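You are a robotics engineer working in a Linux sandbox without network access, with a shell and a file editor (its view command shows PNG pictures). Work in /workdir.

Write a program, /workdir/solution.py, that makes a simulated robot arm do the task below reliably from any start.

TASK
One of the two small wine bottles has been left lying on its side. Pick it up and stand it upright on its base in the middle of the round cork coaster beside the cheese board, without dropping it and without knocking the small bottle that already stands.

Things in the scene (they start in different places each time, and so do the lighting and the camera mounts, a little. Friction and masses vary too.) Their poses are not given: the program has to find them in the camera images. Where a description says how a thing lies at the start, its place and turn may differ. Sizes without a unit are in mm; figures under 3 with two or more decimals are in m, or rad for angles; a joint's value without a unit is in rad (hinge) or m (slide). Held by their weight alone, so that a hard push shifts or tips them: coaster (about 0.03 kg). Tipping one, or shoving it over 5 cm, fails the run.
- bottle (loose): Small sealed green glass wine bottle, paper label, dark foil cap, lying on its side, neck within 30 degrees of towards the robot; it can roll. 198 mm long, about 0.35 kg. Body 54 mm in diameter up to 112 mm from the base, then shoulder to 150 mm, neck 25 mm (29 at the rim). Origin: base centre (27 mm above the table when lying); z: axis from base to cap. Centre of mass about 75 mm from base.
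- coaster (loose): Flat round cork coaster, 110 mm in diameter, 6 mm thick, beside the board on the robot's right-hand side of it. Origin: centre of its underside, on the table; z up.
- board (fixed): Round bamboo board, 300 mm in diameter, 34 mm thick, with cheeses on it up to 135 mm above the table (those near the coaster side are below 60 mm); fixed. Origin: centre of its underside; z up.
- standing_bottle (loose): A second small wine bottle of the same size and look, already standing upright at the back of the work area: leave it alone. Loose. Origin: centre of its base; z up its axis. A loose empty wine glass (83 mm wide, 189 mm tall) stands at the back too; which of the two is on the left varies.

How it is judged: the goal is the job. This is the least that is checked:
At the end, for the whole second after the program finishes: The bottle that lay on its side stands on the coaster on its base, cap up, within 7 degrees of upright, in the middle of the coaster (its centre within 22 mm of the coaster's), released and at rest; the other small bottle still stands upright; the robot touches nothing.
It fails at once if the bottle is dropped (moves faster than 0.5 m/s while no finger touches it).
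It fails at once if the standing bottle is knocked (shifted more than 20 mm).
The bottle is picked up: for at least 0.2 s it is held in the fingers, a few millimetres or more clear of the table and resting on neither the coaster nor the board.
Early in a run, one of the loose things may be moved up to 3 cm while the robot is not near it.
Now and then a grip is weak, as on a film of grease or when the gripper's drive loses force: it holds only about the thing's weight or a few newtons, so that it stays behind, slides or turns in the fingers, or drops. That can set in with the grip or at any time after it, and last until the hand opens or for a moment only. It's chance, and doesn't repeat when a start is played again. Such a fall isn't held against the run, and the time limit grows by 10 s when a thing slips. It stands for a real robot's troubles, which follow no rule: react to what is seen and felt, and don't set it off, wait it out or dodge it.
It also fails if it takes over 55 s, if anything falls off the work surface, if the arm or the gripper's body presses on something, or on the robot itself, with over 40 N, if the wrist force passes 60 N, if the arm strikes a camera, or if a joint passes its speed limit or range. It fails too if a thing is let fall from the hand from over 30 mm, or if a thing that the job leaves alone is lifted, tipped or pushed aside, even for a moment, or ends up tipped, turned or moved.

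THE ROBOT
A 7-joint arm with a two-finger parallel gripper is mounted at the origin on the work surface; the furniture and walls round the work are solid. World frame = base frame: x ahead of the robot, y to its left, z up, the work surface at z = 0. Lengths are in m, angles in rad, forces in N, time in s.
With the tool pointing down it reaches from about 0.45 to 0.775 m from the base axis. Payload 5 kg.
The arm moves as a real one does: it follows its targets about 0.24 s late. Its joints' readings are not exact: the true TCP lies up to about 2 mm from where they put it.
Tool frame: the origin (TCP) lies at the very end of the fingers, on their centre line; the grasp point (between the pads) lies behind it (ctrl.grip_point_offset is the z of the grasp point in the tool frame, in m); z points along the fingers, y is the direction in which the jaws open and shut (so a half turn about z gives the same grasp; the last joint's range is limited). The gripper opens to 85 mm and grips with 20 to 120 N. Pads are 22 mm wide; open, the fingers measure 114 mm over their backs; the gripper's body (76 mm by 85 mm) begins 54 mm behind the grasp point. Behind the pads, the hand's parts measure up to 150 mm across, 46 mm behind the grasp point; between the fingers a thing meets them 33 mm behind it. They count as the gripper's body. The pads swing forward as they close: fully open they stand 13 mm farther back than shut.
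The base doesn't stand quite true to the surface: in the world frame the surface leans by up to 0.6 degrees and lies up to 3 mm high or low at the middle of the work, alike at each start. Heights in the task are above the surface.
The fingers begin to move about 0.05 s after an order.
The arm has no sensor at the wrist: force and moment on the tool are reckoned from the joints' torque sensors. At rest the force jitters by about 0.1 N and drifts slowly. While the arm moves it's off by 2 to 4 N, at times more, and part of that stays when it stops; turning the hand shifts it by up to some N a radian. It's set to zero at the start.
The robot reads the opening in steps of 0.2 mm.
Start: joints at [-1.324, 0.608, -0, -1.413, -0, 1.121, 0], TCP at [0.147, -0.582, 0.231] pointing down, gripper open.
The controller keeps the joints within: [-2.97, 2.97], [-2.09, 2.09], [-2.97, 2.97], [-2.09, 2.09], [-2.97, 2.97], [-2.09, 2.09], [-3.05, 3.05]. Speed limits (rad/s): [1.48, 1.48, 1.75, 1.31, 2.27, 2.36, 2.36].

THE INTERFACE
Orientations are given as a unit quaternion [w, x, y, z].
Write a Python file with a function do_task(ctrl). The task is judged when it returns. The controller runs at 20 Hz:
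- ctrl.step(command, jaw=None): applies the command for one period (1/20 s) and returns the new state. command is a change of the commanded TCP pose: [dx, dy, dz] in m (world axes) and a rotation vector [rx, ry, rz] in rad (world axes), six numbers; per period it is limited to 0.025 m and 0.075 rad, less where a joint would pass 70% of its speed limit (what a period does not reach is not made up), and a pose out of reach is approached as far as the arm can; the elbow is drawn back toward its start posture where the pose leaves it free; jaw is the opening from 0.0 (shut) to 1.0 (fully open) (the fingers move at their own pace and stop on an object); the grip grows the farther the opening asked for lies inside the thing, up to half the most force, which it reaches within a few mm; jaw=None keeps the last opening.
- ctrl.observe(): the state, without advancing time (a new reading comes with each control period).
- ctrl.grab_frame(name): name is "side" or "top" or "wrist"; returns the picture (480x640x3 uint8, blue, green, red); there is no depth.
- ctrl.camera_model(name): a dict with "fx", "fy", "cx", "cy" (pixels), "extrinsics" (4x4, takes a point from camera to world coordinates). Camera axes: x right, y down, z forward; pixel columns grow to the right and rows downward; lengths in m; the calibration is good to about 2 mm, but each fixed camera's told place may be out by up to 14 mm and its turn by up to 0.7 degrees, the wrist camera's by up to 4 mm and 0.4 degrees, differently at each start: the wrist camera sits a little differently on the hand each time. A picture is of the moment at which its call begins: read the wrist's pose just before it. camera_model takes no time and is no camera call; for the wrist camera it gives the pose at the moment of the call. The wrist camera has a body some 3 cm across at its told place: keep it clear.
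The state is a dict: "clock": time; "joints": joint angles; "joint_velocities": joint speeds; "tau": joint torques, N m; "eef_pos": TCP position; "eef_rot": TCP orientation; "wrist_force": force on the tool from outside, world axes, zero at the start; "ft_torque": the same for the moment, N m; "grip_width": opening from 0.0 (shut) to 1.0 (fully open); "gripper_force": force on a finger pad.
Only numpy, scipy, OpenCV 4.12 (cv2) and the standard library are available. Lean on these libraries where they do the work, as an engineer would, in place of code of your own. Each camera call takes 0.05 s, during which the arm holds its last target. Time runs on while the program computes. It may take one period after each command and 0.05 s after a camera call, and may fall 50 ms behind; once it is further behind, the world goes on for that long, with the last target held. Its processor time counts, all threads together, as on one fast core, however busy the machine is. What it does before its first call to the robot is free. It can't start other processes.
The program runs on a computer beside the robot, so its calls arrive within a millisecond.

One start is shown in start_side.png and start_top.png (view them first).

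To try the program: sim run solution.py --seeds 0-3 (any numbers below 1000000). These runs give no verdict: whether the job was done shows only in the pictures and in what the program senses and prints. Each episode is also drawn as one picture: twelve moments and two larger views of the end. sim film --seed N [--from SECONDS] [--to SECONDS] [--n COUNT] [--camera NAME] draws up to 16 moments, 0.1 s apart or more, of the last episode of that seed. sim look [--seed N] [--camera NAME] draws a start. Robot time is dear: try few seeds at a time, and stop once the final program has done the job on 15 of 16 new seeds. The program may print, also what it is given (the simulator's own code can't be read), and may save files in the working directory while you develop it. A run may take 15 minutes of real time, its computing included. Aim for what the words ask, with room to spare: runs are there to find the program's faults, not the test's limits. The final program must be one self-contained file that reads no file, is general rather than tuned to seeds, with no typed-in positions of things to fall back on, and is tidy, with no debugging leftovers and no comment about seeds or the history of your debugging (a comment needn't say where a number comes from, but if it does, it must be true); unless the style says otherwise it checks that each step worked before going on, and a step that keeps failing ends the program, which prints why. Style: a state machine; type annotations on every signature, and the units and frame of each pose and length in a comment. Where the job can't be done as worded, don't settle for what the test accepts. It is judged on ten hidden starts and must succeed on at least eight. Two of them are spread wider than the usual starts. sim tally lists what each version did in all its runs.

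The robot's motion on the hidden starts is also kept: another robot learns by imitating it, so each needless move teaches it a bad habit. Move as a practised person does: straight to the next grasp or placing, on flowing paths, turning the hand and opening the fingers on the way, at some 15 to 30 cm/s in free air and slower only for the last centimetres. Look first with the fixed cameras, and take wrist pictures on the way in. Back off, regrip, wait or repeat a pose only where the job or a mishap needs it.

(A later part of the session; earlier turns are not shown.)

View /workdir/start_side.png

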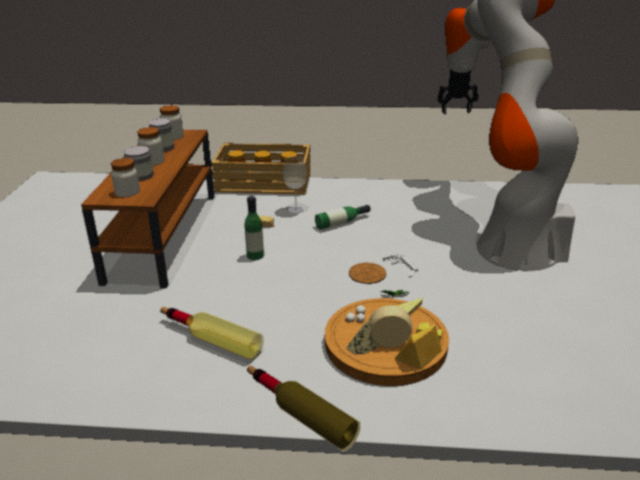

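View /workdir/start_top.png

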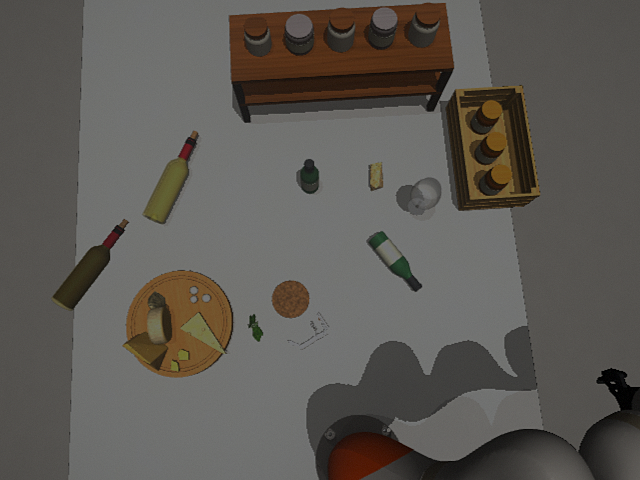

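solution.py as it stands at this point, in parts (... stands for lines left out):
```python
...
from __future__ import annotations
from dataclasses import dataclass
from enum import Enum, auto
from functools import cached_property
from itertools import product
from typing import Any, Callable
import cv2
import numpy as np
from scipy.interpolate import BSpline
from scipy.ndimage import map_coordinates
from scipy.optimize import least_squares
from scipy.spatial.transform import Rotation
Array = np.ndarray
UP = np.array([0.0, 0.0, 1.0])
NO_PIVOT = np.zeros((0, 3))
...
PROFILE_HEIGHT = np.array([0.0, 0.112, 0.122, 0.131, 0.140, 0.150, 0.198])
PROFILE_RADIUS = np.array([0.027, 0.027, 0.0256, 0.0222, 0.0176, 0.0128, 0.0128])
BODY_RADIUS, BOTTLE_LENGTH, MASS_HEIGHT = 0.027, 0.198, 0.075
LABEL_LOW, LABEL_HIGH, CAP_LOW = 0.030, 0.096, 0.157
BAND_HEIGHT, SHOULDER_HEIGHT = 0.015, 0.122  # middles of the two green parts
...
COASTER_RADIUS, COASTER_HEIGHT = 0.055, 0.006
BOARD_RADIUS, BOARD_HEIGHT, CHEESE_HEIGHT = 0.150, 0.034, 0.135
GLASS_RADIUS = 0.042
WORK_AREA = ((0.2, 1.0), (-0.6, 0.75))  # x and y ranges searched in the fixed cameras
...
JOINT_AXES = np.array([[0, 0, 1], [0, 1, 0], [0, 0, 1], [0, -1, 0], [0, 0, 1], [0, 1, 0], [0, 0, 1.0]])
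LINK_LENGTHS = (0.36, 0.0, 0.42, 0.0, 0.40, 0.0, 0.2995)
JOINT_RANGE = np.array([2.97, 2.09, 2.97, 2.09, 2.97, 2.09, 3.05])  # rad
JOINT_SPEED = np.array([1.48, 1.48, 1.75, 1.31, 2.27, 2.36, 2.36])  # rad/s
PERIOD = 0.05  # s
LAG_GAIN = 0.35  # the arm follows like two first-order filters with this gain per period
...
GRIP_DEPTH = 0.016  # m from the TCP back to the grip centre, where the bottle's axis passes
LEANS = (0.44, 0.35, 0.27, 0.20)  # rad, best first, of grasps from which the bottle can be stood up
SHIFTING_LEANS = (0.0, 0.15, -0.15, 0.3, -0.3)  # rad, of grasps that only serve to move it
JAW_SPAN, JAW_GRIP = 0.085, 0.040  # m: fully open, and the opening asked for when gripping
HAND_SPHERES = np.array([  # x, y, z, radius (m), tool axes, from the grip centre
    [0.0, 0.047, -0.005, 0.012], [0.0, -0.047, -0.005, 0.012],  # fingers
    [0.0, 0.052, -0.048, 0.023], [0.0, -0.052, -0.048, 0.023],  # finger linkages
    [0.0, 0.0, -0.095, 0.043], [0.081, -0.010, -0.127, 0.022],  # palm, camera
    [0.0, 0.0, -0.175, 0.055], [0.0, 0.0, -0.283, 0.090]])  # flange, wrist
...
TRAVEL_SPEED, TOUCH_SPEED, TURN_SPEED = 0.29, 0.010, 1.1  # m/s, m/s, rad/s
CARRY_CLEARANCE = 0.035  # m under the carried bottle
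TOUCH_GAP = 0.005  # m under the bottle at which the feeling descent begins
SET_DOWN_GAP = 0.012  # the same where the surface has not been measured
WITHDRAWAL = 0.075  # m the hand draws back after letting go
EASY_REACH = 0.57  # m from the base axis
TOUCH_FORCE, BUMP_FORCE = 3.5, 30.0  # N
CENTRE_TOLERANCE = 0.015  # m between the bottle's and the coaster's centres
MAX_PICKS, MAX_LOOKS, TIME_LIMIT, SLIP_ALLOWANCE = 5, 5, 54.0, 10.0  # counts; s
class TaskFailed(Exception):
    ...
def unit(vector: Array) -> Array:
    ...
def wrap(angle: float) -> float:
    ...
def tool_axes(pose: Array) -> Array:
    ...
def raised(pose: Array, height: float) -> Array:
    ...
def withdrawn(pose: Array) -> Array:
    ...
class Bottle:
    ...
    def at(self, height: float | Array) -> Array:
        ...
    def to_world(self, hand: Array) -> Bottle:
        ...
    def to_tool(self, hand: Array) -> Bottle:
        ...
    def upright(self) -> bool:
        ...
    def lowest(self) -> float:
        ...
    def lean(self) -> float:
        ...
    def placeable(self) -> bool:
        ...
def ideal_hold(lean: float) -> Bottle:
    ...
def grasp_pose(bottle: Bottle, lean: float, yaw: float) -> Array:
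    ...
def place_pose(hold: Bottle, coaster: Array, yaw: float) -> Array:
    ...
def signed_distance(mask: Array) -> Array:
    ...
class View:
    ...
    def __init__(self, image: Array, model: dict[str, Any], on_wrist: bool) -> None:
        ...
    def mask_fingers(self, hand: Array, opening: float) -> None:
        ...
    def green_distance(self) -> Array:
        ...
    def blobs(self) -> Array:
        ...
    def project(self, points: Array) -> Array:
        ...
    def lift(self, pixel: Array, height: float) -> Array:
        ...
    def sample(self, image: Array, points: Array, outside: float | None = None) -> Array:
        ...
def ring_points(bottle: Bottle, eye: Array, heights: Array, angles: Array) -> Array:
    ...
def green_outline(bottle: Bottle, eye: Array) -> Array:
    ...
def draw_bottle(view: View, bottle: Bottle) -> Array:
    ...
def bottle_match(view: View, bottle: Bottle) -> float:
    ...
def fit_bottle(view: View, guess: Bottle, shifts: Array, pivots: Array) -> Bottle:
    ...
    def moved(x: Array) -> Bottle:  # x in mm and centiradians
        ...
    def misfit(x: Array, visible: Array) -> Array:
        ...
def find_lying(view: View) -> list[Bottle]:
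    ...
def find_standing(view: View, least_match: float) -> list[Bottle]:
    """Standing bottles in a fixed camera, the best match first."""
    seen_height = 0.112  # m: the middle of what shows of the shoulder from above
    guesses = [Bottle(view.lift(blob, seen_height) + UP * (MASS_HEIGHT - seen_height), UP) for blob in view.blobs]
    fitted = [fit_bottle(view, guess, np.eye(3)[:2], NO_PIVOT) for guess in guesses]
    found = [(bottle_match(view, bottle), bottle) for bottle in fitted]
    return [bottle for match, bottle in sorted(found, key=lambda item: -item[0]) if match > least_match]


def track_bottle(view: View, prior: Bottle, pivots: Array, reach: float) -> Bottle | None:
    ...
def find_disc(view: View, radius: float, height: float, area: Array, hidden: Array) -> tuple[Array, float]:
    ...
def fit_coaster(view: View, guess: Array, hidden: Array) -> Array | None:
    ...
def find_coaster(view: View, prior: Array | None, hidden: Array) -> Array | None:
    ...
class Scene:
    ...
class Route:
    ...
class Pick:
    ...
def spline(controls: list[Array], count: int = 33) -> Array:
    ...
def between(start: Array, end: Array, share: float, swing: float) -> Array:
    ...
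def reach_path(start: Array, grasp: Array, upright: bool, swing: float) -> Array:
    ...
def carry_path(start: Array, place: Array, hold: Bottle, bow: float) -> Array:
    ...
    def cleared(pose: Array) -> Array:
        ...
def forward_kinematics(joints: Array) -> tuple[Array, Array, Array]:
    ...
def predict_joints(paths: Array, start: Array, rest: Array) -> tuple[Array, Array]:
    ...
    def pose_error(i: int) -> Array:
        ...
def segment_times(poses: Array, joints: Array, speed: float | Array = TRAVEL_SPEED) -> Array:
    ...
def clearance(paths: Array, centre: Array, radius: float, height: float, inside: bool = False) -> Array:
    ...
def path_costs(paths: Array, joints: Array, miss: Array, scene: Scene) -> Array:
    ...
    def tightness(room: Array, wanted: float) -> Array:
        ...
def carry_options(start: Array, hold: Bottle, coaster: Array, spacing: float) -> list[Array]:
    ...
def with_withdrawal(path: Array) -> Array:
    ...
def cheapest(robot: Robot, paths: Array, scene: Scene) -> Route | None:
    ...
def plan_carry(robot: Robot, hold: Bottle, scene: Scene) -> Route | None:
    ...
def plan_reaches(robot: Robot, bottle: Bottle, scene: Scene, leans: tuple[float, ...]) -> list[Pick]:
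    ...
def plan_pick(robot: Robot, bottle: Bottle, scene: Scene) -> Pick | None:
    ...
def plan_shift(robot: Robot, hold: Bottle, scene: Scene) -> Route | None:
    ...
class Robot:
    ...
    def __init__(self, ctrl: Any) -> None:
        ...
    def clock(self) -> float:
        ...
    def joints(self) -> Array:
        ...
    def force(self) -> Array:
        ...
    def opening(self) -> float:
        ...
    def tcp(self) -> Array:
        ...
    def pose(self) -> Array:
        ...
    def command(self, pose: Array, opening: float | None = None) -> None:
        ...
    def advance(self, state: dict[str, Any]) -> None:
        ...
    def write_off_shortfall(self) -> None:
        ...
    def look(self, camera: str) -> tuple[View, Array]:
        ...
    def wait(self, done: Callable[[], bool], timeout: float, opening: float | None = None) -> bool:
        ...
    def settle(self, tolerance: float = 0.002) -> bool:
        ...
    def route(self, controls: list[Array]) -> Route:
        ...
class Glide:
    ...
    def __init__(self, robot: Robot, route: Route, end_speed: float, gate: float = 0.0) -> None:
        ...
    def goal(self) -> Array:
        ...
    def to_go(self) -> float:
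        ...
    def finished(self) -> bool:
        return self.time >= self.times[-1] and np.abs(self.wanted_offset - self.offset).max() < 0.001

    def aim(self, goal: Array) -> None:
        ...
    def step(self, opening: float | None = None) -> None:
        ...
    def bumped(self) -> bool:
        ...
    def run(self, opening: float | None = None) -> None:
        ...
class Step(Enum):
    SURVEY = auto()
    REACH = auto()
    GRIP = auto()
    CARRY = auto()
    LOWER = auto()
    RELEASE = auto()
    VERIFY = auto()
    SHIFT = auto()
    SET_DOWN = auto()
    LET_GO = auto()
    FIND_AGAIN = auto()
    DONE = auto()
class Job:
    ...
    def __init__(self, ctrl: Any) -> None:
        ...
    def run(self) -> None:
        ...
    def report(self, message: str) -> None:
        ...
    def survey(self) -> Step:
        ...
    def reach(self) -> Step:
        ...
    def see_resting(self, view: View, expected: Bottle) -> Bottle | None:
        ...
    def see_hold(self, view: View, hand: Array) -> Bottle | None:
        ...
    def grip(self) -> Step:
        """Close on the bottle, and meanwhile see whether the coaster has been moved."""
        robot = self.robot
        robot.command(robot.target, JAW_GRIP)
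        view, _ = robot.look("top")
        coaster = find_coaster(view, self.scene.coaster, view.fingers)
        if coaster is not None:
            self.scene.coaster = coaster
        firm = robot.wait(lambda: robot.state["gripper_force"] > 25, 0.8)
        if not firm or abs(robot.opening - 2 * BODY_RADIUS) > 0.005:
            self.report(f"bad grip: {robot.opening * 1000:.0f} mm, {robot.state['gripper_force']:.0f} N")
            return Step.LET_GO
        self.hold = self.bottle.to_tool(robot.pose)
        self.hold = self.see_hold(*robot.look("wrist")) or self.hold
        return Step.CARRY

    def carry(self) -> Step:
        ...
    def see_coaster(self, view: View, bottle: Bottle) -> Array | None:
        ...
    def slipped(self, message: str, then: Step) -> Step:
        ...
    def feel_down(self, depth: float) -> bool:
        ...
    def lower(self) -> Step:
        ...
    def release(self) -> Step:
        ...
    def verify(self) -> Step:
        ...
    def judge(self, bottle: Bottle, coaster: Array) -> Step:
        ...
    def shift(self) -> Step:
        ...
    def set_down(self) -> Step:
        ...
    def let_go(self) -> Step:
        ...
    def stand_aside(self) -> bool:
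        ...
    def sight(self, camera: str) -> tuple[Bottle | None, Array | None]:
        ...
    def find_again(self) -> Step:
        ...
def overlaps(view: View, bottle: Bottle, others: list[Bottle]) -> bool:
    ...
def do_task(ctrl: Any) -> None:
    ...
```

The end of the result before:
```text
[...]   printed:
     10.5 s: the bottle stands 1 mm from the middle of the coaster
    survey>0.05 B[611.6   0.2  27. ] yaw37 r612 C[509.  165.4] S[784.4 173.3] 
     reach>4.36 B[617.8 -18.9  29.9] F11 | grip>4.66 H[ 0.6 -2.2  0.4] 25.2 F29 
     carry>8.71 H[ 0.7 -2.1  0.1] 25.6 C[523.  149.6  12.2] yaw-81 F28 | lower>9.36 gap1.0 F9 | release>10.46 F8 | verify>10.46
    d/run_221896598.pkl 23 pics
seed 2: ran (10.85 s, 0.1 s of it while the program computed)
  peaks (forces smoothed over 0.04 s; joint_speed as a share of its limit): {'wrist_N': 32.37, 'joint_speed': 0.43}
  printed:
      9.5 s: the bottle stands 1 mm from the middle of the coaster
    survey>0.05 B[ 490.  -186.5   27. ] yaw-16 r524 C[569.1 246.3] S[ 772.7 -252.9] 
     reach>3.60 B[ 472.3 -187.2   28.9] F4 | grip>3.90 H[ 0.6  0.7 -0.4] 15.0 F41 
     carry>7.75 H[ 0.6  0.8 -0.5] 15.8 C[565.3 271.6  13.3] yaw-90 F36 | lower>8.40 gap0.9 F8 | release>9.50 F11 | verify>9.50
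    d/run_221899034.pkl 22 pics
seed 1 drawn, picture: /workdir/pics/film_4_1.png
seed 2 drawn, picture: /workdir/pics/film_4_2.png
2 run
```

```bash
cd /workdir; cat > lg.py <<'E'
import pickle,sys,numpy as np
np.set_printoptions(precision=1,suppress=True,linewidth=170)
log,pics=pickle.load(open(sys.argv[1],'rb'));a,b=map(float,sys.argv[2:4]);k=int(sys.argv[4]) if len(sys.argv)>4 else 1
for i,(st,c,j,s) in enumerate(log):
    if a<=s['clock']<=b and i%k==0 and i:
        p=log[i-1][3];v=np.linalg.norm(s['eef_pos']-p['eef_pos'])/(s['clock']-p['clock'])
        print('%.2f'%s['clock'],st,c[:3]*1e3,'%.0f'%(np.linalg.norm(c[3:])*1e3),s['eef_pos']*1e3,'v%.0f'%(v*1e3),s['wrist_force'],'%.1f %.0f'%(s['grip_width']*85,s['gripper_force']))
E
python3 lg.py d/run_221899034.pkl 0 3.3 3;python3 lg.py d/run_221899034.pkl 3.3 4.4; python3 lg.py d/run_221899034.pkl 4.4 7.4 2;python3 lg.py d/run_221899034.pkl 7.4 9.6;  python3 lg.py d/run_221896598.pkl 4.2 5.0
python3 - <<'E'
import solution as S,pickle,numpy as np,cv2
log,pics=pickle.load(open('d/p2.pkl','rb'))
v=S.View(cv2.imread('pics/look_16.png'),pics[0][3],False);print(v.blobs)
for b in v.blobs:
    g=S.Bottle(v.lift(b,.112)-S.UP*.037,S.UP);f=S.fit_bottle(v,g,np.eye(3)[:2],S.NO_PIVOT);print(g.centre,S.bottle_match(v,g),f.centre,S.bottle_match(v,f))
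E
```

View /workdir/pics/film_4_2.png

```text
0.40 reach [ 4.4  5.  -0.9] 14 [ 147.6 -580.6  231.1] v22 [-0.4 -0.8  0.6] 84.9 0
0.55 reach [ 8.4  9.5 -1.7] 26 [ 154.2 -573.3  229.7] v92 [-1.3 -2.2  1.4] 84.9 0
0.70 reach [ 9.5 10.7 -1.9] 29 [ 169.8 -556.2  226.6] v190 [ 0.4 -0.1 -0.9] 84.9 0
0.85 reach [ 9.5 10.8 -1.9] 29 [ 193.8 -530.1  221.9] v256 [-1.9 -1.1  0.4] 84.9 0
1.00 reach [ 9.5 10.8 -1.9] 29 [ 221.  -499.8  216.5] v280 [-0.2 -1.1  0.5] 84.9 0
1.15 reach [ 9.5 10.8 -1.9] 29 [ 249.2 -468.1  210.8] v287 [-0.6 -2.2  0.8] 84.9 0
1.30 reach [ 9.5 10.8 -1.9] 29 [ 277.7 -435.9  205. ] v290 [-0.4 -0.5  0.3] 84.9 0
1.45 reach [ 9.6 10.8 -1.9] 29 [ 306.3 -403.6  199.2] v290 [ 0.8 -1.4 -0.4] 84.9 0
1.60 reach [ 9.6 10.8 -1.9] 29 [ 334.8 -371.3  193.4] v290 [-0.4 -0.1  0.7] 84.9 0
1.75 reach [ 9.5 10.8 -2.2] 29 [ 363.4 -338.9  187.7] v291 [-0.9 -1.8 -1.6] 84.9 0
1.90 reach [ 9.4 10.7 -3.1] 29 [ 392.  -306.5  181.5] v291 [-0.4  1.   0.9] 84.9 0
2.05 reach [ 8.9 10.2 -5.5] 27 [ 420.4 -274.3  173.9] v291 [-0.  -2.2 -0. ] 84.9 0
2.25 reach [  3.3   7.3 -11.4] 19 [ 452.1 -236.1  159.9] v225 [-2.4  1.7  2.2] 84.9 0
2.45 reach [  0.3   1.3 -11.2] 4 [ 469.4 -206.   133.1] v200 [ 0.1  1.8 -0.3] 84.9 0
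2.65 reach [-0.1 -0.2 -8.2] 1 [ 475.8 -192.2   98.8] v188 [ 0.8  0.7 -0.5] 84.9 0
2.80 reach [-0.1 -0.2 -5.3] 0 [ 476.8 -188.7   76.9] v141 [1.  1.3 1.5] 84.9 0
3.00 reach [-0.  -0.1 -4.2] 0 [ 476.8 -187.7   53.3] v98 [ 0.2  0.6 -0.3] 84.9 0
3.20 reach [-0. -0. -3.] 0 [ 476.6 -187.9   36.3] v69 [0.4 0.1 0.8] 84.9 0
3.30 reach [-0. -0. -3.] 0 [ 476.5 -188.1   30.4] v60 [ 0.9 -0.2  1.9] 84.9 0
3.35 reach [-0.  -0.  -3.1] 0 [ 476.5 -188.1   27.4] v59 [ 2.  -0.1  1.7] 84.9 0
3.40 reach [-0.  -0.  -0.1] 0 [ 476.5 -188.2   24.5] v59 [2.6 0.6 1.2] 84.9 0
3.45 reach [0. 0. 0.] 0 [ 476.5 -188.2   21.6] v57 [1.5 0.6 0.6] 84.9 0
3.50 reach [0. 0. 0.] 0 [ 476.4 -188.2   19.2] v48 [ 1.4 -0.9  1.4] 84.9 0
3.55 reach [0. 0. 0.] 0 [ 476.4 -188.2   17.5] v36 [ 1.3 -0.7  1.5] 84.9 0
3.60 reach [0. 0. 0.] 0 [ 476.4 -188.3   16.2] v26 [ 1.8 -0.6  2.5] 84.9 0
3.65 grip [0. 0. 0.] 0 [ 476.4 -188.3   15.3] v18 [ 1.5 -0.5  2.2] 84.9 0
3.75 grip [0. 0. 0.] 0 [ 476.4 -188.3   14.2] v10 [ 0.9 -0.4  2.6] 72.9 0
3.80 grip [0. 0. 0.] 0 [ 476.4 -188.3   14. ] v6 [ 1.  -0.4  2.8] 65.9 0
3.85 grip [0. 0. 0.] 0 [ 476.4 -188.3   13.8] v4 [ 0.9 -0.1  3. ] 58.8 0
3.90 grip [0. 0. 0.] 0 [ 476.4 -188.3   13.7] v1 [-13.2   4.8  38.8] 53.2 56
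4.00 carry [-0.1  0.3  2. ] 2 [ 476.4 -188.2   13.8] v1 [-10.5   5.6  34.1] 53.2 57
4.05 carry [-0.2  0.7  4. ] 3 [ 476.4 -188.2   13.9] v1 [-7.8  4.2 26.4] 53.2 58
4.10 carry [-0.4  1.6  5.8] 7 [ 476.3 -188.2   14.2] v7 [ 1.9 -0.9 -1.8] 52.9 63
4.15 carry [-0.9  3.9  7. ] 17 [ 476.1 -187.9   15.3] v23 [ 0.6 -1.2 -2.9] 52.9 63
4.20 carry [-1.4  6.1  6.3] 27 [ 475.8 -187.3   17.5] v47 [-0.8 -0.3 -2.5] 52.9 63
4.30 carry [-1.7  7.9  6.1] 34 [ 475. -184.   25.] v82 [ 1.7  0.2 -2.7] 52.9 63
4.35 carry [-2.   9.8  5.7] 43 [ 474.6 -181.6   29. ] v92 [ 2.3 -0.2 -3.8] 52.9 63
4.40 carry [-2.  10.5  4.8] 46 [ 473.8 -178.2   33. ] v106 [ 3.6 -0.1 -2.9] 52.9 63
4.45 carry [-2.  11.   4.1] 48 [ 472.7 -173.5   37.3] v130 [ 1.6  1.5 -3.1] 52.9 63
4.60 carry [-1.8 12.2  3.3] 53 [ 468.8 -151.6   50. ] v180 [ 1.5  1.2 -3. ] 52.9 63
4.70 carry [-1.4 12.8  2.7] 55 [ 466.1 -135.8   56.7] v176 [ 1.3 -2.3 -3.9] 52.9 63
4.80 carry [-0.9 12.8  2.4] 55 [ 463.2 -116.9   62.5] v207 [ 1.5 -0.4 -4.9] 52.9 63
4.95 carry [-0.2 12.9  2.2] 55 [459.6 -85.4  70.1] v203 [ 0.6 -0.5 -4.3] 52.9 63
5.05 carry [ 0.6 13.   2.1] 55 [457.8 -65.3  74.3] v211 [-0.2 -0.9 -4.9] 52.9 63
5.20 carry [ 1.4 13.   2. ] 54 [457.1 -31.3  80.3] v234 [-0.2  0.3 -4.1] 52.9 63
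5.30 carry [ 2.3 13.   1.8] 55 [457.7 -10.9  83.8] v206 [-0.5  0.1 -4.5] 52.9 63
5.40 carry [ 3.1 13.1  1.7] 55 [459.6  10.9  87.2] v228 [-0.3 -0.6 -3.1] 52.9 64
5.55 carry [ 4.  13.   1.6] 56 [464.6  44.7  92. ] v211 [-0.3 -1.3 -4.3] 52.9 64
5.65 carry [ 4.9 13.   1.4] 55 [469.1  65.6  94.8] v222 [ 0.4 -1.1 -4.3] 52.9 64
5.80 carry [ 5.6 13.   1.3] 54 [479.1 100.4  98.8] v247 [-0.1 -0.  -4.6] 52.9 64
5.90 carry [ 6.4 12.9  1.1] 55 [486.3 120.7 101.3] v216 [-1.9  0.  -4.6] 52.9 64
6.00 carry [ 7.  12.9  0.8] 55 [495.2 142.6 103.5] v246 [-0.2 -1.4 -4.8] 52.9 64
6.15 carry [ 2.7 11.7  1.5] 45 [510.4 176.1 106.5] v223 [ 1.8 -1.4 -5.8] 52.9 64
6.25 carry [3.4 8.9 0.3] 36 [518.1 196.1 108.8] v217 [ 2.4 -2.7 -6.1] 52.9 64
6.40 carry [ 3.8  6.3 -0.2] 27 [527.8 225.  111.7] v199 [-0.  -0.1 -6. ] 52.9 64
6.50 carry [ 3.2  5.1 -0.7] 22 [533.3 238.9 112.7] v142 [-2.6 -2.5 -6.7] 52.9 64
6.60 carry [ 2.4  3.7 -1.2] 16 [539.  250.6 112.9] v127 [-1.8 -1.5 -6. ] 52.9 64
6.75 carry [ 1.8  2.1 -1.4] 13 [546.9 264.3 111.5] v90 [ 1.5 -0.9 -6.4] 52.9 64
6.85 carry [ 1.7  2.3 -1.5] 12 [551.2 270.7 110.2] v75 [ 1.  -1.4 -5.3] 52.9 64
7.00 carry [ 0.9  1.1 -1.6] 6 [556.8 278.1 106.9] v63 [-0.4 -1.6 -5.1] 52.9 64
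7.10 carry [ 0.9  1.2 -1.6] 6 [559.3 281.4 104.8] v44 [-1.6 -2.3 -5.3] 52.9 64
7.20 carry [ 0.2  0.2 -1.2] 1 [561.4 284.  102.2] v41 [-2.8 -0.7 -4.6] 52.9 64
7.35 carry [ 0.2  0.2 -1.2] 1 [563.5 286.7  98.5] v28 [-2.4  0.  -5.4] 52.9 64
7.40 carry [ 0.2  0.2 -1.2] 1 [564.  287.2  97.4] v25 [-1.8  0.4 -5.1] 52.9 64
7.45 carry [ 0.2  0.2 -1.2] 1 [564.3 287.6  96.4] v24 [-1.6 -0.  -5.5] 52.9 64
7.50 carry [ 0.2  0.2 -1.2] 1 [564.6 287.9  95.3] v24 [-2.1  0.1 -5.6] 52.9 64
7.60 carry [ 0.3 -0.4 -0.8] 1 [565.1 288.5  93. ] v24 [-1.8 -0.6 -5.3] 52.9 64
7.65 carry [ 0.1 -0.4  0. ] 1 [565.3 288.7  92.1] v20 [-2.1 -0.8 -5.8] 52.9 64
7.70 carry [ 0.1 -0.3  0. ] 1 [565.4 288.8  91.2] v17 [-1.6 -1.1 -6.5] 52.9 64
7.75 carry [ 0.  -0.2  0. ] 0 [565.6 288.8  90.6] v13 [-1.3 -1.1 -6.5] 52.9 64
7.80 lower [ 0.   0.  -0.5] 0 [565.8 288.6  90.1] v10 [-1.6 -0.5 -6.7] 52.9 64
7.85 lower [ 0.   0.  -0.5] 0 [565.9 288.5  89.8] v8 [-1.7 -0.6 -6.4] 52.9 64
7.90 lower [ 0.   0.  -0.5] 0 [566.  288.3  89.4] v7 [-1.7 -1.  -6.4] 52.9 64
7.95 lower [ 0.   0.  -0.5] 0 [566.  288.2  89.1] v7 [-1.6 -1.3 -6. ] 52.9 64
8.00 lower [ 0.   0.  -0.5] 0 [566.1 288.2  88.7] v8 [-1.1 -1.4 -5.9] 52.9 64
8.05 lower [ 0.   0.  -0.5] 0 [566.1 288.1  88.3] v8 [-0.9 -0.9 -5.8] 52.9 64
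8.10 lower [ 0.   0.  -0.5] 0 [566.2 288.1  87.8] v9 [-1.  -1.  -5.3] 52.9 64
8.15 lower [ 0.   0.  -0.5] 0 [566.2 288.   87.4] v9 [-1.1 -1.  -5.4] 52.9 64
8.20 lower [ 0.   0.  -0.5] 0 [566.2 288.   86.9] v10 [-1.  -0.8 -5.6] 52.9 64
8.25 lower [ 0.   0.  -0.5] 0 [566.2 288.   86.4] v10 [-1.5 -0.7 -5.5] 52.9 64
8.30 lower [ 0.   0.  -0.5] 0 [566.2 288.   85.9] v10 [-1.4 -0.6 -5.7] 52.9 64
8.35 lower [ 0.   0.  -0.5] 0 [566.2 288.   85.5] v8 [-1.4 -2.3  0.9] 52.9 64
8.40 lower [0.  0.  2.1] 0 [566.2 288.1  85.5] v3 [-2.  -4.   6.7] 52.9 64
8.45 release [0. 0. 0.] 0 [566.2 288.2  85.4] v2 [-1.7 -5.   9.5] 52.9 65
8.50 release [0. 0. 0.] 0 [566.2 288.2  85.1] v8 [-0.4 -1.6 -1.9] 58.8 0
8.55 release [0. 0. 0.] 0 [566.2 288.1  85. ] v2 [-0.8 -1.5 -1.8] 65.9 0
8.60 release [0. 0. 0.] 0 [566.2 288.1  85.1] v2 [-0.7 -1.6 -1.8] 72.8 0
8.65 release [-0.  -1.8  0.5] 0 [566.2 288.1  85.2] v2 [-0.6 -1.7 -1.6] 79.5 0
8.70 release [-0.  -3.5  1. ] 0 [566.1 288.   85.4] v3 [-0.8 -1.5 -1.9] 84.6 0
8.75 release [-0.  -5.   1.4] 0 [566.1 287.6  85.6] v9 [-0.4 -1.2 -2.5] 84.9 0
8.80 release [-0.1 -6.3  1.8] 0 [566.1 286.5  85.9] v24 [ 0.4 -1.7 -2.3] 84.9 0
8.85 release [-0.1 -7.4  2.1] 0 [566.1 284.4  86.6] v43 [ 0.1 -0.3 -1.5] 84.9 0
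8.90 release [-0.1 -8.1  2.3] 0 [566.1 281.3  87.5] v65 [ 1.4 -0.  -2.6] 84.9 0
8.95 release [-0.1 -8.6  2.4] 0 [566.1 277.   88.7] v88 [ 1.   0.7 -3.9] 84.9 0
9.00 release [-0.1 -7.8  2.2] 0 [566.1 271.7  90.2] v111 [ 0.7  0.3 -2.3] 84.9 0
9.05 release [-0.1 -7.   2. ] 0 [566.1 265.5  92. ] v128 [-0.1 -0.2 -2.2] 84.9 0
9.10 release [-0.1 -6.3  1.8] 0 [566.1 258.8  93.9] v140 [ 0.1  1.1 -1.2] 84.9 0
9.15 release [-0.  -5.6  1.6] 0 [566.2 251.9  95.8] v144 [-0.2 -2.3 -2.7] 84.9 0
9.20 release [-0.  -4.8  1.3] 0 [566.2 245.   97.7] v143 [-1.  -2.  -2.9] 84.9 0
9.25 release [0. 0. 0.] 0 [566.1 238.4  99.6] v137 [ 0.4 -1.6 -3.6] 84.9 0
9.30 release [0. 0. 0.] 0 [566.1 232.3 101.2] v125 [-0.3 -2.5 -2.4] 84.9 0
9.35 release [0. 0. 0.] 0 [566.1 227.5 102.6] v101 [ 0.2 -1.5 -0.9] 84.9 0
9.40 release [0. 0. 0.] 0 [566.  223.9 103.6] v74 [-0.9 -1.4 -1.9] 84.9 0
9.45 release [0. 0. 0.] 0 [565.9 221.4 104.3] v53 [-1.  -2.2 -0.9] 84.9 0
9.50 release [0. 0. 0.] 0 [565.8 219.6 104.8] v37 [-1.  -2.  -1.2] 84.9 0
4.21 reach [0. 0. 0.] 0 [623.1 -14.5  24. ] v55 [-1.7  8.4  0.2] 84.9 0
4.26 reach [0. 0. 0.] 0 [623.1 -14.5  21.6] v48 [-1.8  8.4  0.8] 84.9 0
4.31 reach [0. 0. 0.] 0 [623.1 -14.5  19.7] v38 [-2.   9.2  0.7] 84.9 0
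4.36 reach [0. 0. 0.] 0 [623.1 -14.6  18.3] v27 [-3.2  9.6  0.2] 84.9 0
4.41 grip [0. 0. 0.] 0 [623.1 -14.6  17.4] v19 [-3.3  9.3  0.5] 84.9 0
4.51 grip [0. 0. 0.] 0 [623.1 -14.6  16.2] v11 [-3.1  8.2  0.2] 72.9 0
4.56 grip [0. 0. 0.] 0 [623.1 -14.6  15.9] v6 [-3.1  8.6  0.1] 65.9 0
4.61 grip [0. 0. 0.] 0 [623.1 -14.6  15.7] v5 [-5.   8.1  2. ] 58.8 1
4.66 grip [0. 0. 0.] 0 [623.3 -14.7  15.8] v4 [-10.9   4.   27. ] 53.2 58
4.76 carry [-0.2  0.1  2. ] 2 [623.4 -14.8  15.9] v1 [-13.7   4.1  24.2] 53.0 59
4.81 carry [-0.5  0.2  4. ] 4 [623.4 -14.7  15.9] v1 [-10.6   5.1  17.9] 53.0 59
4.86 carry [-1.   0.5  5.5] 8 [623.2 -14.7  16.2] v6 [-2.6  8.  -3.6] 52.9 63
4.91 carry [-2.2  1.1  5.7] 18 [622.7 -14.6  17.1] v21 [-3.6  7.8 -4.6] 52.9 63
4.96 carry [-3.   1.5  5.2] 25 [622.1 -14.4  19.2] v44 [-2.6  6.8 -5.2] 52.9 63
[[417.67384615 282.58153846]
 [311.01595745 188.47340426]
 [435.29775281 250.07303371]
 [256.53672316 315.02259887]]
[ 0.47910642 -0.16765915  0.075     ] 0.4431554524361949 [ 0.48886395 -0.18398365  0.075     ] 0.4398148148148148
[0.74667451 0.11970311 0.075     ] 0.4646153846153846 [0.77019853 0.11922723 0.075     ] 0.32967032967032966
[ 0.56813537 -0.22036194  0.075     ] 0.34065934065934067 [ 0.58023344 -0.23567383  0.075     ] 0.4056338028169014
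[0.39600987 0.26804982 0.075     ] 0.22792022792022792 [0.39484512 0.27674024 0.075     ] 0.37267080745341613
```

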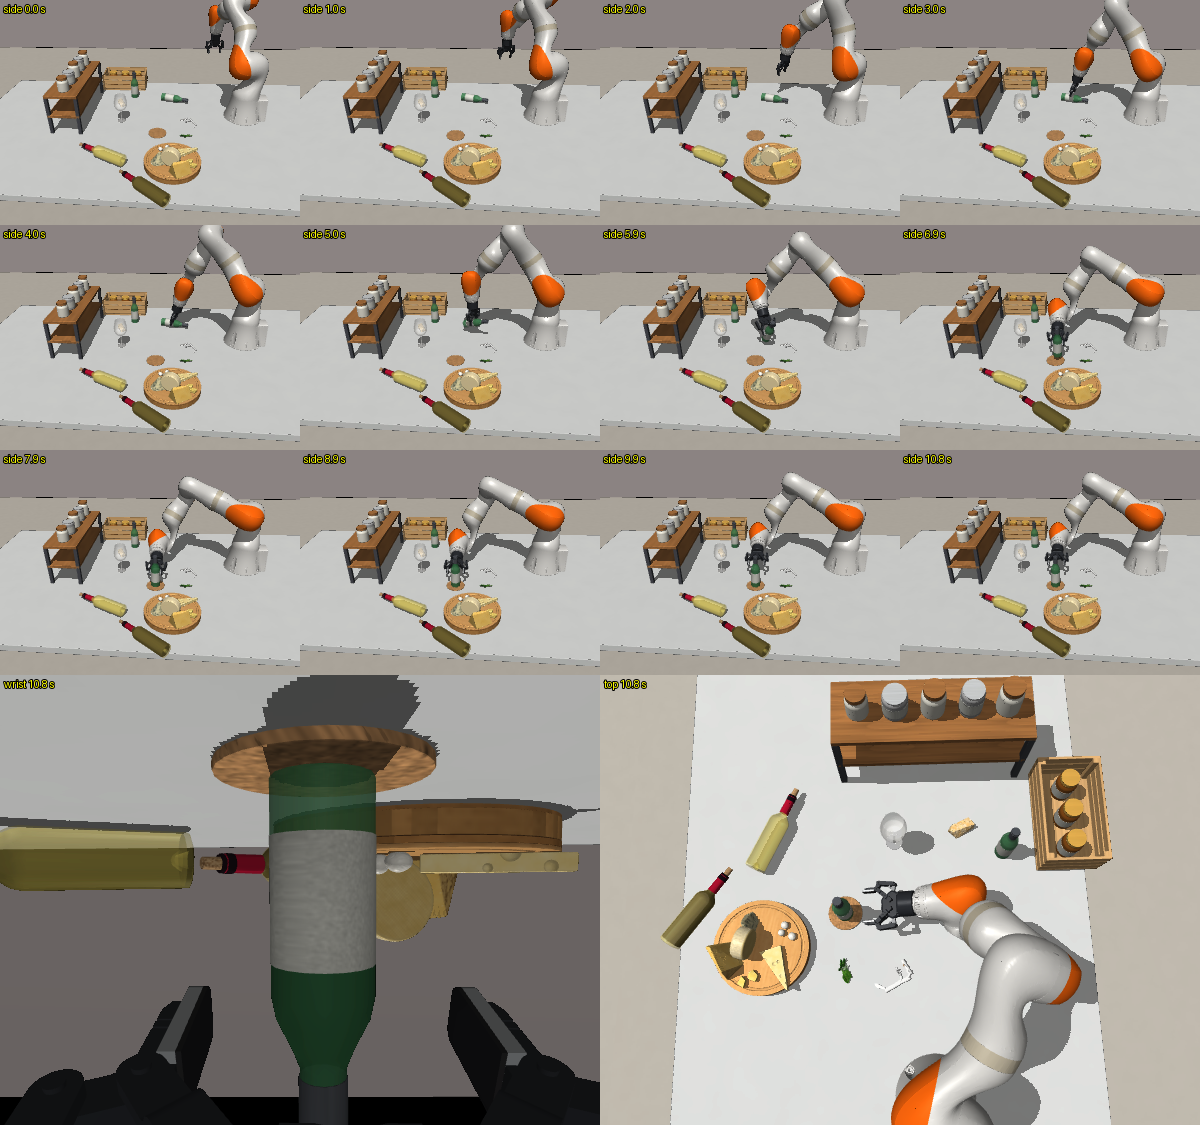

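```bash
cd /workdir; python3 - <<'E'
s=open('solution.py').read()
def rep(a,b):
    global s
    assert s.count(a)==1,(s.count(a),a)
    s=s.replace(a,b)
rep('''        robot.command(robot.target, JAW_GRIP)
        view''','''        snug = 2 * BODY_RADIUS + 0.001
        robot.command(robot.target, snug)
        view''')
rep('''        firm = robot.wait(lambda: robot.state["gripper_force"] > 25, 0.8)
''','''        robot.wait(lambda: robot.opening < snug + 0.012, 0.5)
        # The pads swing forward as they squeeze: rising meanwhile keeps them from pressing on the table.
        for opening in (snug, *np.linspace(snug - 0.002, snug - 0.006, 4)):
            robot.command(raised(robot.target, 0.0 if self.bottle.upright else 0.0006), opening)
        firm = robot.wait(lambda: robot.state["gripper_force"] > 25, 0.5, JAW_GRIP)
''')
rep("for bottle in fitted]","for bottle in fitted + guesses]")
rep("np.abs(self.wanted_offset - self.offset).max() < 0.001","np.abs(self.wanted_offset - self.offset).max() < 0.002")
open('solution.py','w').write(s)
E
cat solution.py harness.py > dev.py; sim run dev.py --seeds 10-15 | grep -v drawn
```

```text
seed 10: ran (10.72 s, 0.12 s of it while the program computed)
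  peaks (forces smoothed over 0.04 s; joint_speed as a share of its limit): {'wrist_N': 17.04, 'joint_speed': 0.49}
  printed:
      9.4 s: the bottle stands 1 mm from the middle of the coaster
    survey>0.05 B[ 537.8 -223.2   27. ] yaw-42 r582 C[550.9 158.4] S[802.2 148.2] 
     reach>3.67 B[ 538.4 -226.8   28. ] F4 | grip>4.17 H[ 0.6 -2.2  0.7] 25.0 F9 
     carry>7.57 H[-0.3 -2.3  1.6] 27.8 C[540.6 167.1  11.8] yaw-81 F8 | lower>8.27 gap0.7 F19 | release>9.37 F23 | verify>9.37
    d/run_221952440.pkl 21 pics
seed 11: ran (18.56 s, 0.21 s of it while the program computed)
  peaks (forces smoothed over 0.04 s; joint_speed as a share of its limit): {'wrist_N': 38.66, 'joint_speed': 0.41}
  printed:
      4.2 s: no way to the coaster with this hold
     17.2 s: the bottle stands 4 mm from the middle of the coaster
    survey>0.05 B[457.1 -99.4  27. ] yaw-40 r468 C[470.4 170.8] S[744.7 124.5] 
     reach>3.73 B[ 473.1 -116.6   29.1] F6 | grip>4.23 H[ 0.4  1.1 -0.9] 0.1 F8 
     carry>4.23 H[ 0.4  1.1 -0.9] 0.1 C[470.3 170.8   6. ] yaw-39 | shift>5.68 F5 | set_down>7.58 F38 | let_go>8.78 F45 | find_again>9.13 B[ 543.7 -150.2   27. ] yaw-15 r564 C[470.3 170.8] S[744.7 124.5] F1 
     reach>11.56 B[ 552.  -143.2   27.1] F7 | grip>12.06 H[ 1.   1.2 -0.7] 20.0 F9 
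     carry>15.51 H[ 1.2  1.2 -0.7] 19.9 C[486.6 181.   11.9] yaw-87 F9 | lower>16.06 gap2.1 F8 | release>17.16 F12 | verify>17.16
    d/run_221967407.pkl 33 pics
seed 12: ran (11.79 s, 0.09 s of it while the program computed)
  peaks (forces smoothed over 0.04 s; joint_speed as a share of its limit): {'wrist_N': 18.17, 'joint_speed': 0.4}
  printed:
     10.4 s: the bottle stands 2 mm from the middle of the coaster
    survey>0.05 B[502.9  52.7  27. ] yaw-4 r506 C[450.4 194.3] S[ 741.7 -241.6] 
     reach>4.29 B[519.7  50.5  32. ] F6 | grip>4.79 H[0.4 0.1 0.1] 11.5 F12 
     carry>8.64 H[ 0.6  0.1 -0.1] 11.4 C[449.  182.6  10.3] yaw-84 F7 | lower>9.34 gap0.4 F10 | release>10.44 F13 | verify>10.44
    d/run_221951429.pkl 22 pics
seed 13: ran (11.46 s, 0.11 s of it while the program computed)
  peaks (forces smoothed over 0.04 s; joint_speed as a share of its limit): {'wrist_N': 15.88, 'joint_speed': 0.42}
  printed:
     10.1 s: the bottle stands 2 mm from the middle of the coaster
    survey>0.05 B[645.   11.2  27. ] yaw-6 r645 C[510.8 165.2] S[ 768.9 -295.1] 
     reach>4.46 B[625.5   0.8  31. ] F4 | grip>4.96 H[0.5 2.3 0.3] 25.7 F7 
     carry>8.36 H[0.6 2.4 0.2] 25.6 C[508.2 136.2  11.4] yaw-83 F8 | lower>9.01 gap1.0 F17 | release>10.11 F20 | verify>10.11
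    d/run_221953078.pkl 21 pics
seed 14: ran (12.12 s, 0.12 s of it while the program computed)
  peaks (forces smoothed over 0.04 s; joint_speed as a share of its limit): {'wrist_N': 14.71, 'joint_speed': 0.62}
  printed:
     10.8 s: the bottle stands 4 mm from the middle of the coaster
    survey>0.05 B[536.9 -70.8  27. ] yaw34 r542 C[529.6 267.3] S[746.  153.4] 
     reach>4.02 B[533.7 -87.   30. ] F4 | grip>4.52 H[0.3 1.1 0.2] 25.8 F10 
     carry>9.12 H[-2.   0.6  2.2] 30.8 C[517.8 260.8  11.5] yaw-88 F7 | lower>9.67 gap1.0 F14 | release>10.77 F19 | verify>10.77
    d/run_221970444.pkl 25 pics
seed 15: ran (11.09 s, 0.09 s of it while the program computed)
  peaks (forces smoothed over 0.04 s; joint_speed as a share of its limit): {'wrist_N': 18.57, 'joint_speed': 0.52}
  printed:
      9.7 s: the bottle stands 1 mm from the middle of the coaster
    survey>0.05 B[549.3   0.9  27. ] yaw-41 r549 C[511.3 141.5] S[809.9 126.3] 
     reach>4.24 B[536.  -27.1  30.5] F5 | grip>4.74 H[ 1.6 -2.9 -0.5] 25.1 F15 
     carry>7.99 H[ 1.8 -2.9 -0.8] 25.6 C[516.4 134.6  10.8] yaw-83 F7 | lower>8.64 gap1.2 F22 | release>9.74 F26 | verify>9.74
    d/run_221973437.pkl 20 pics
6 run
```

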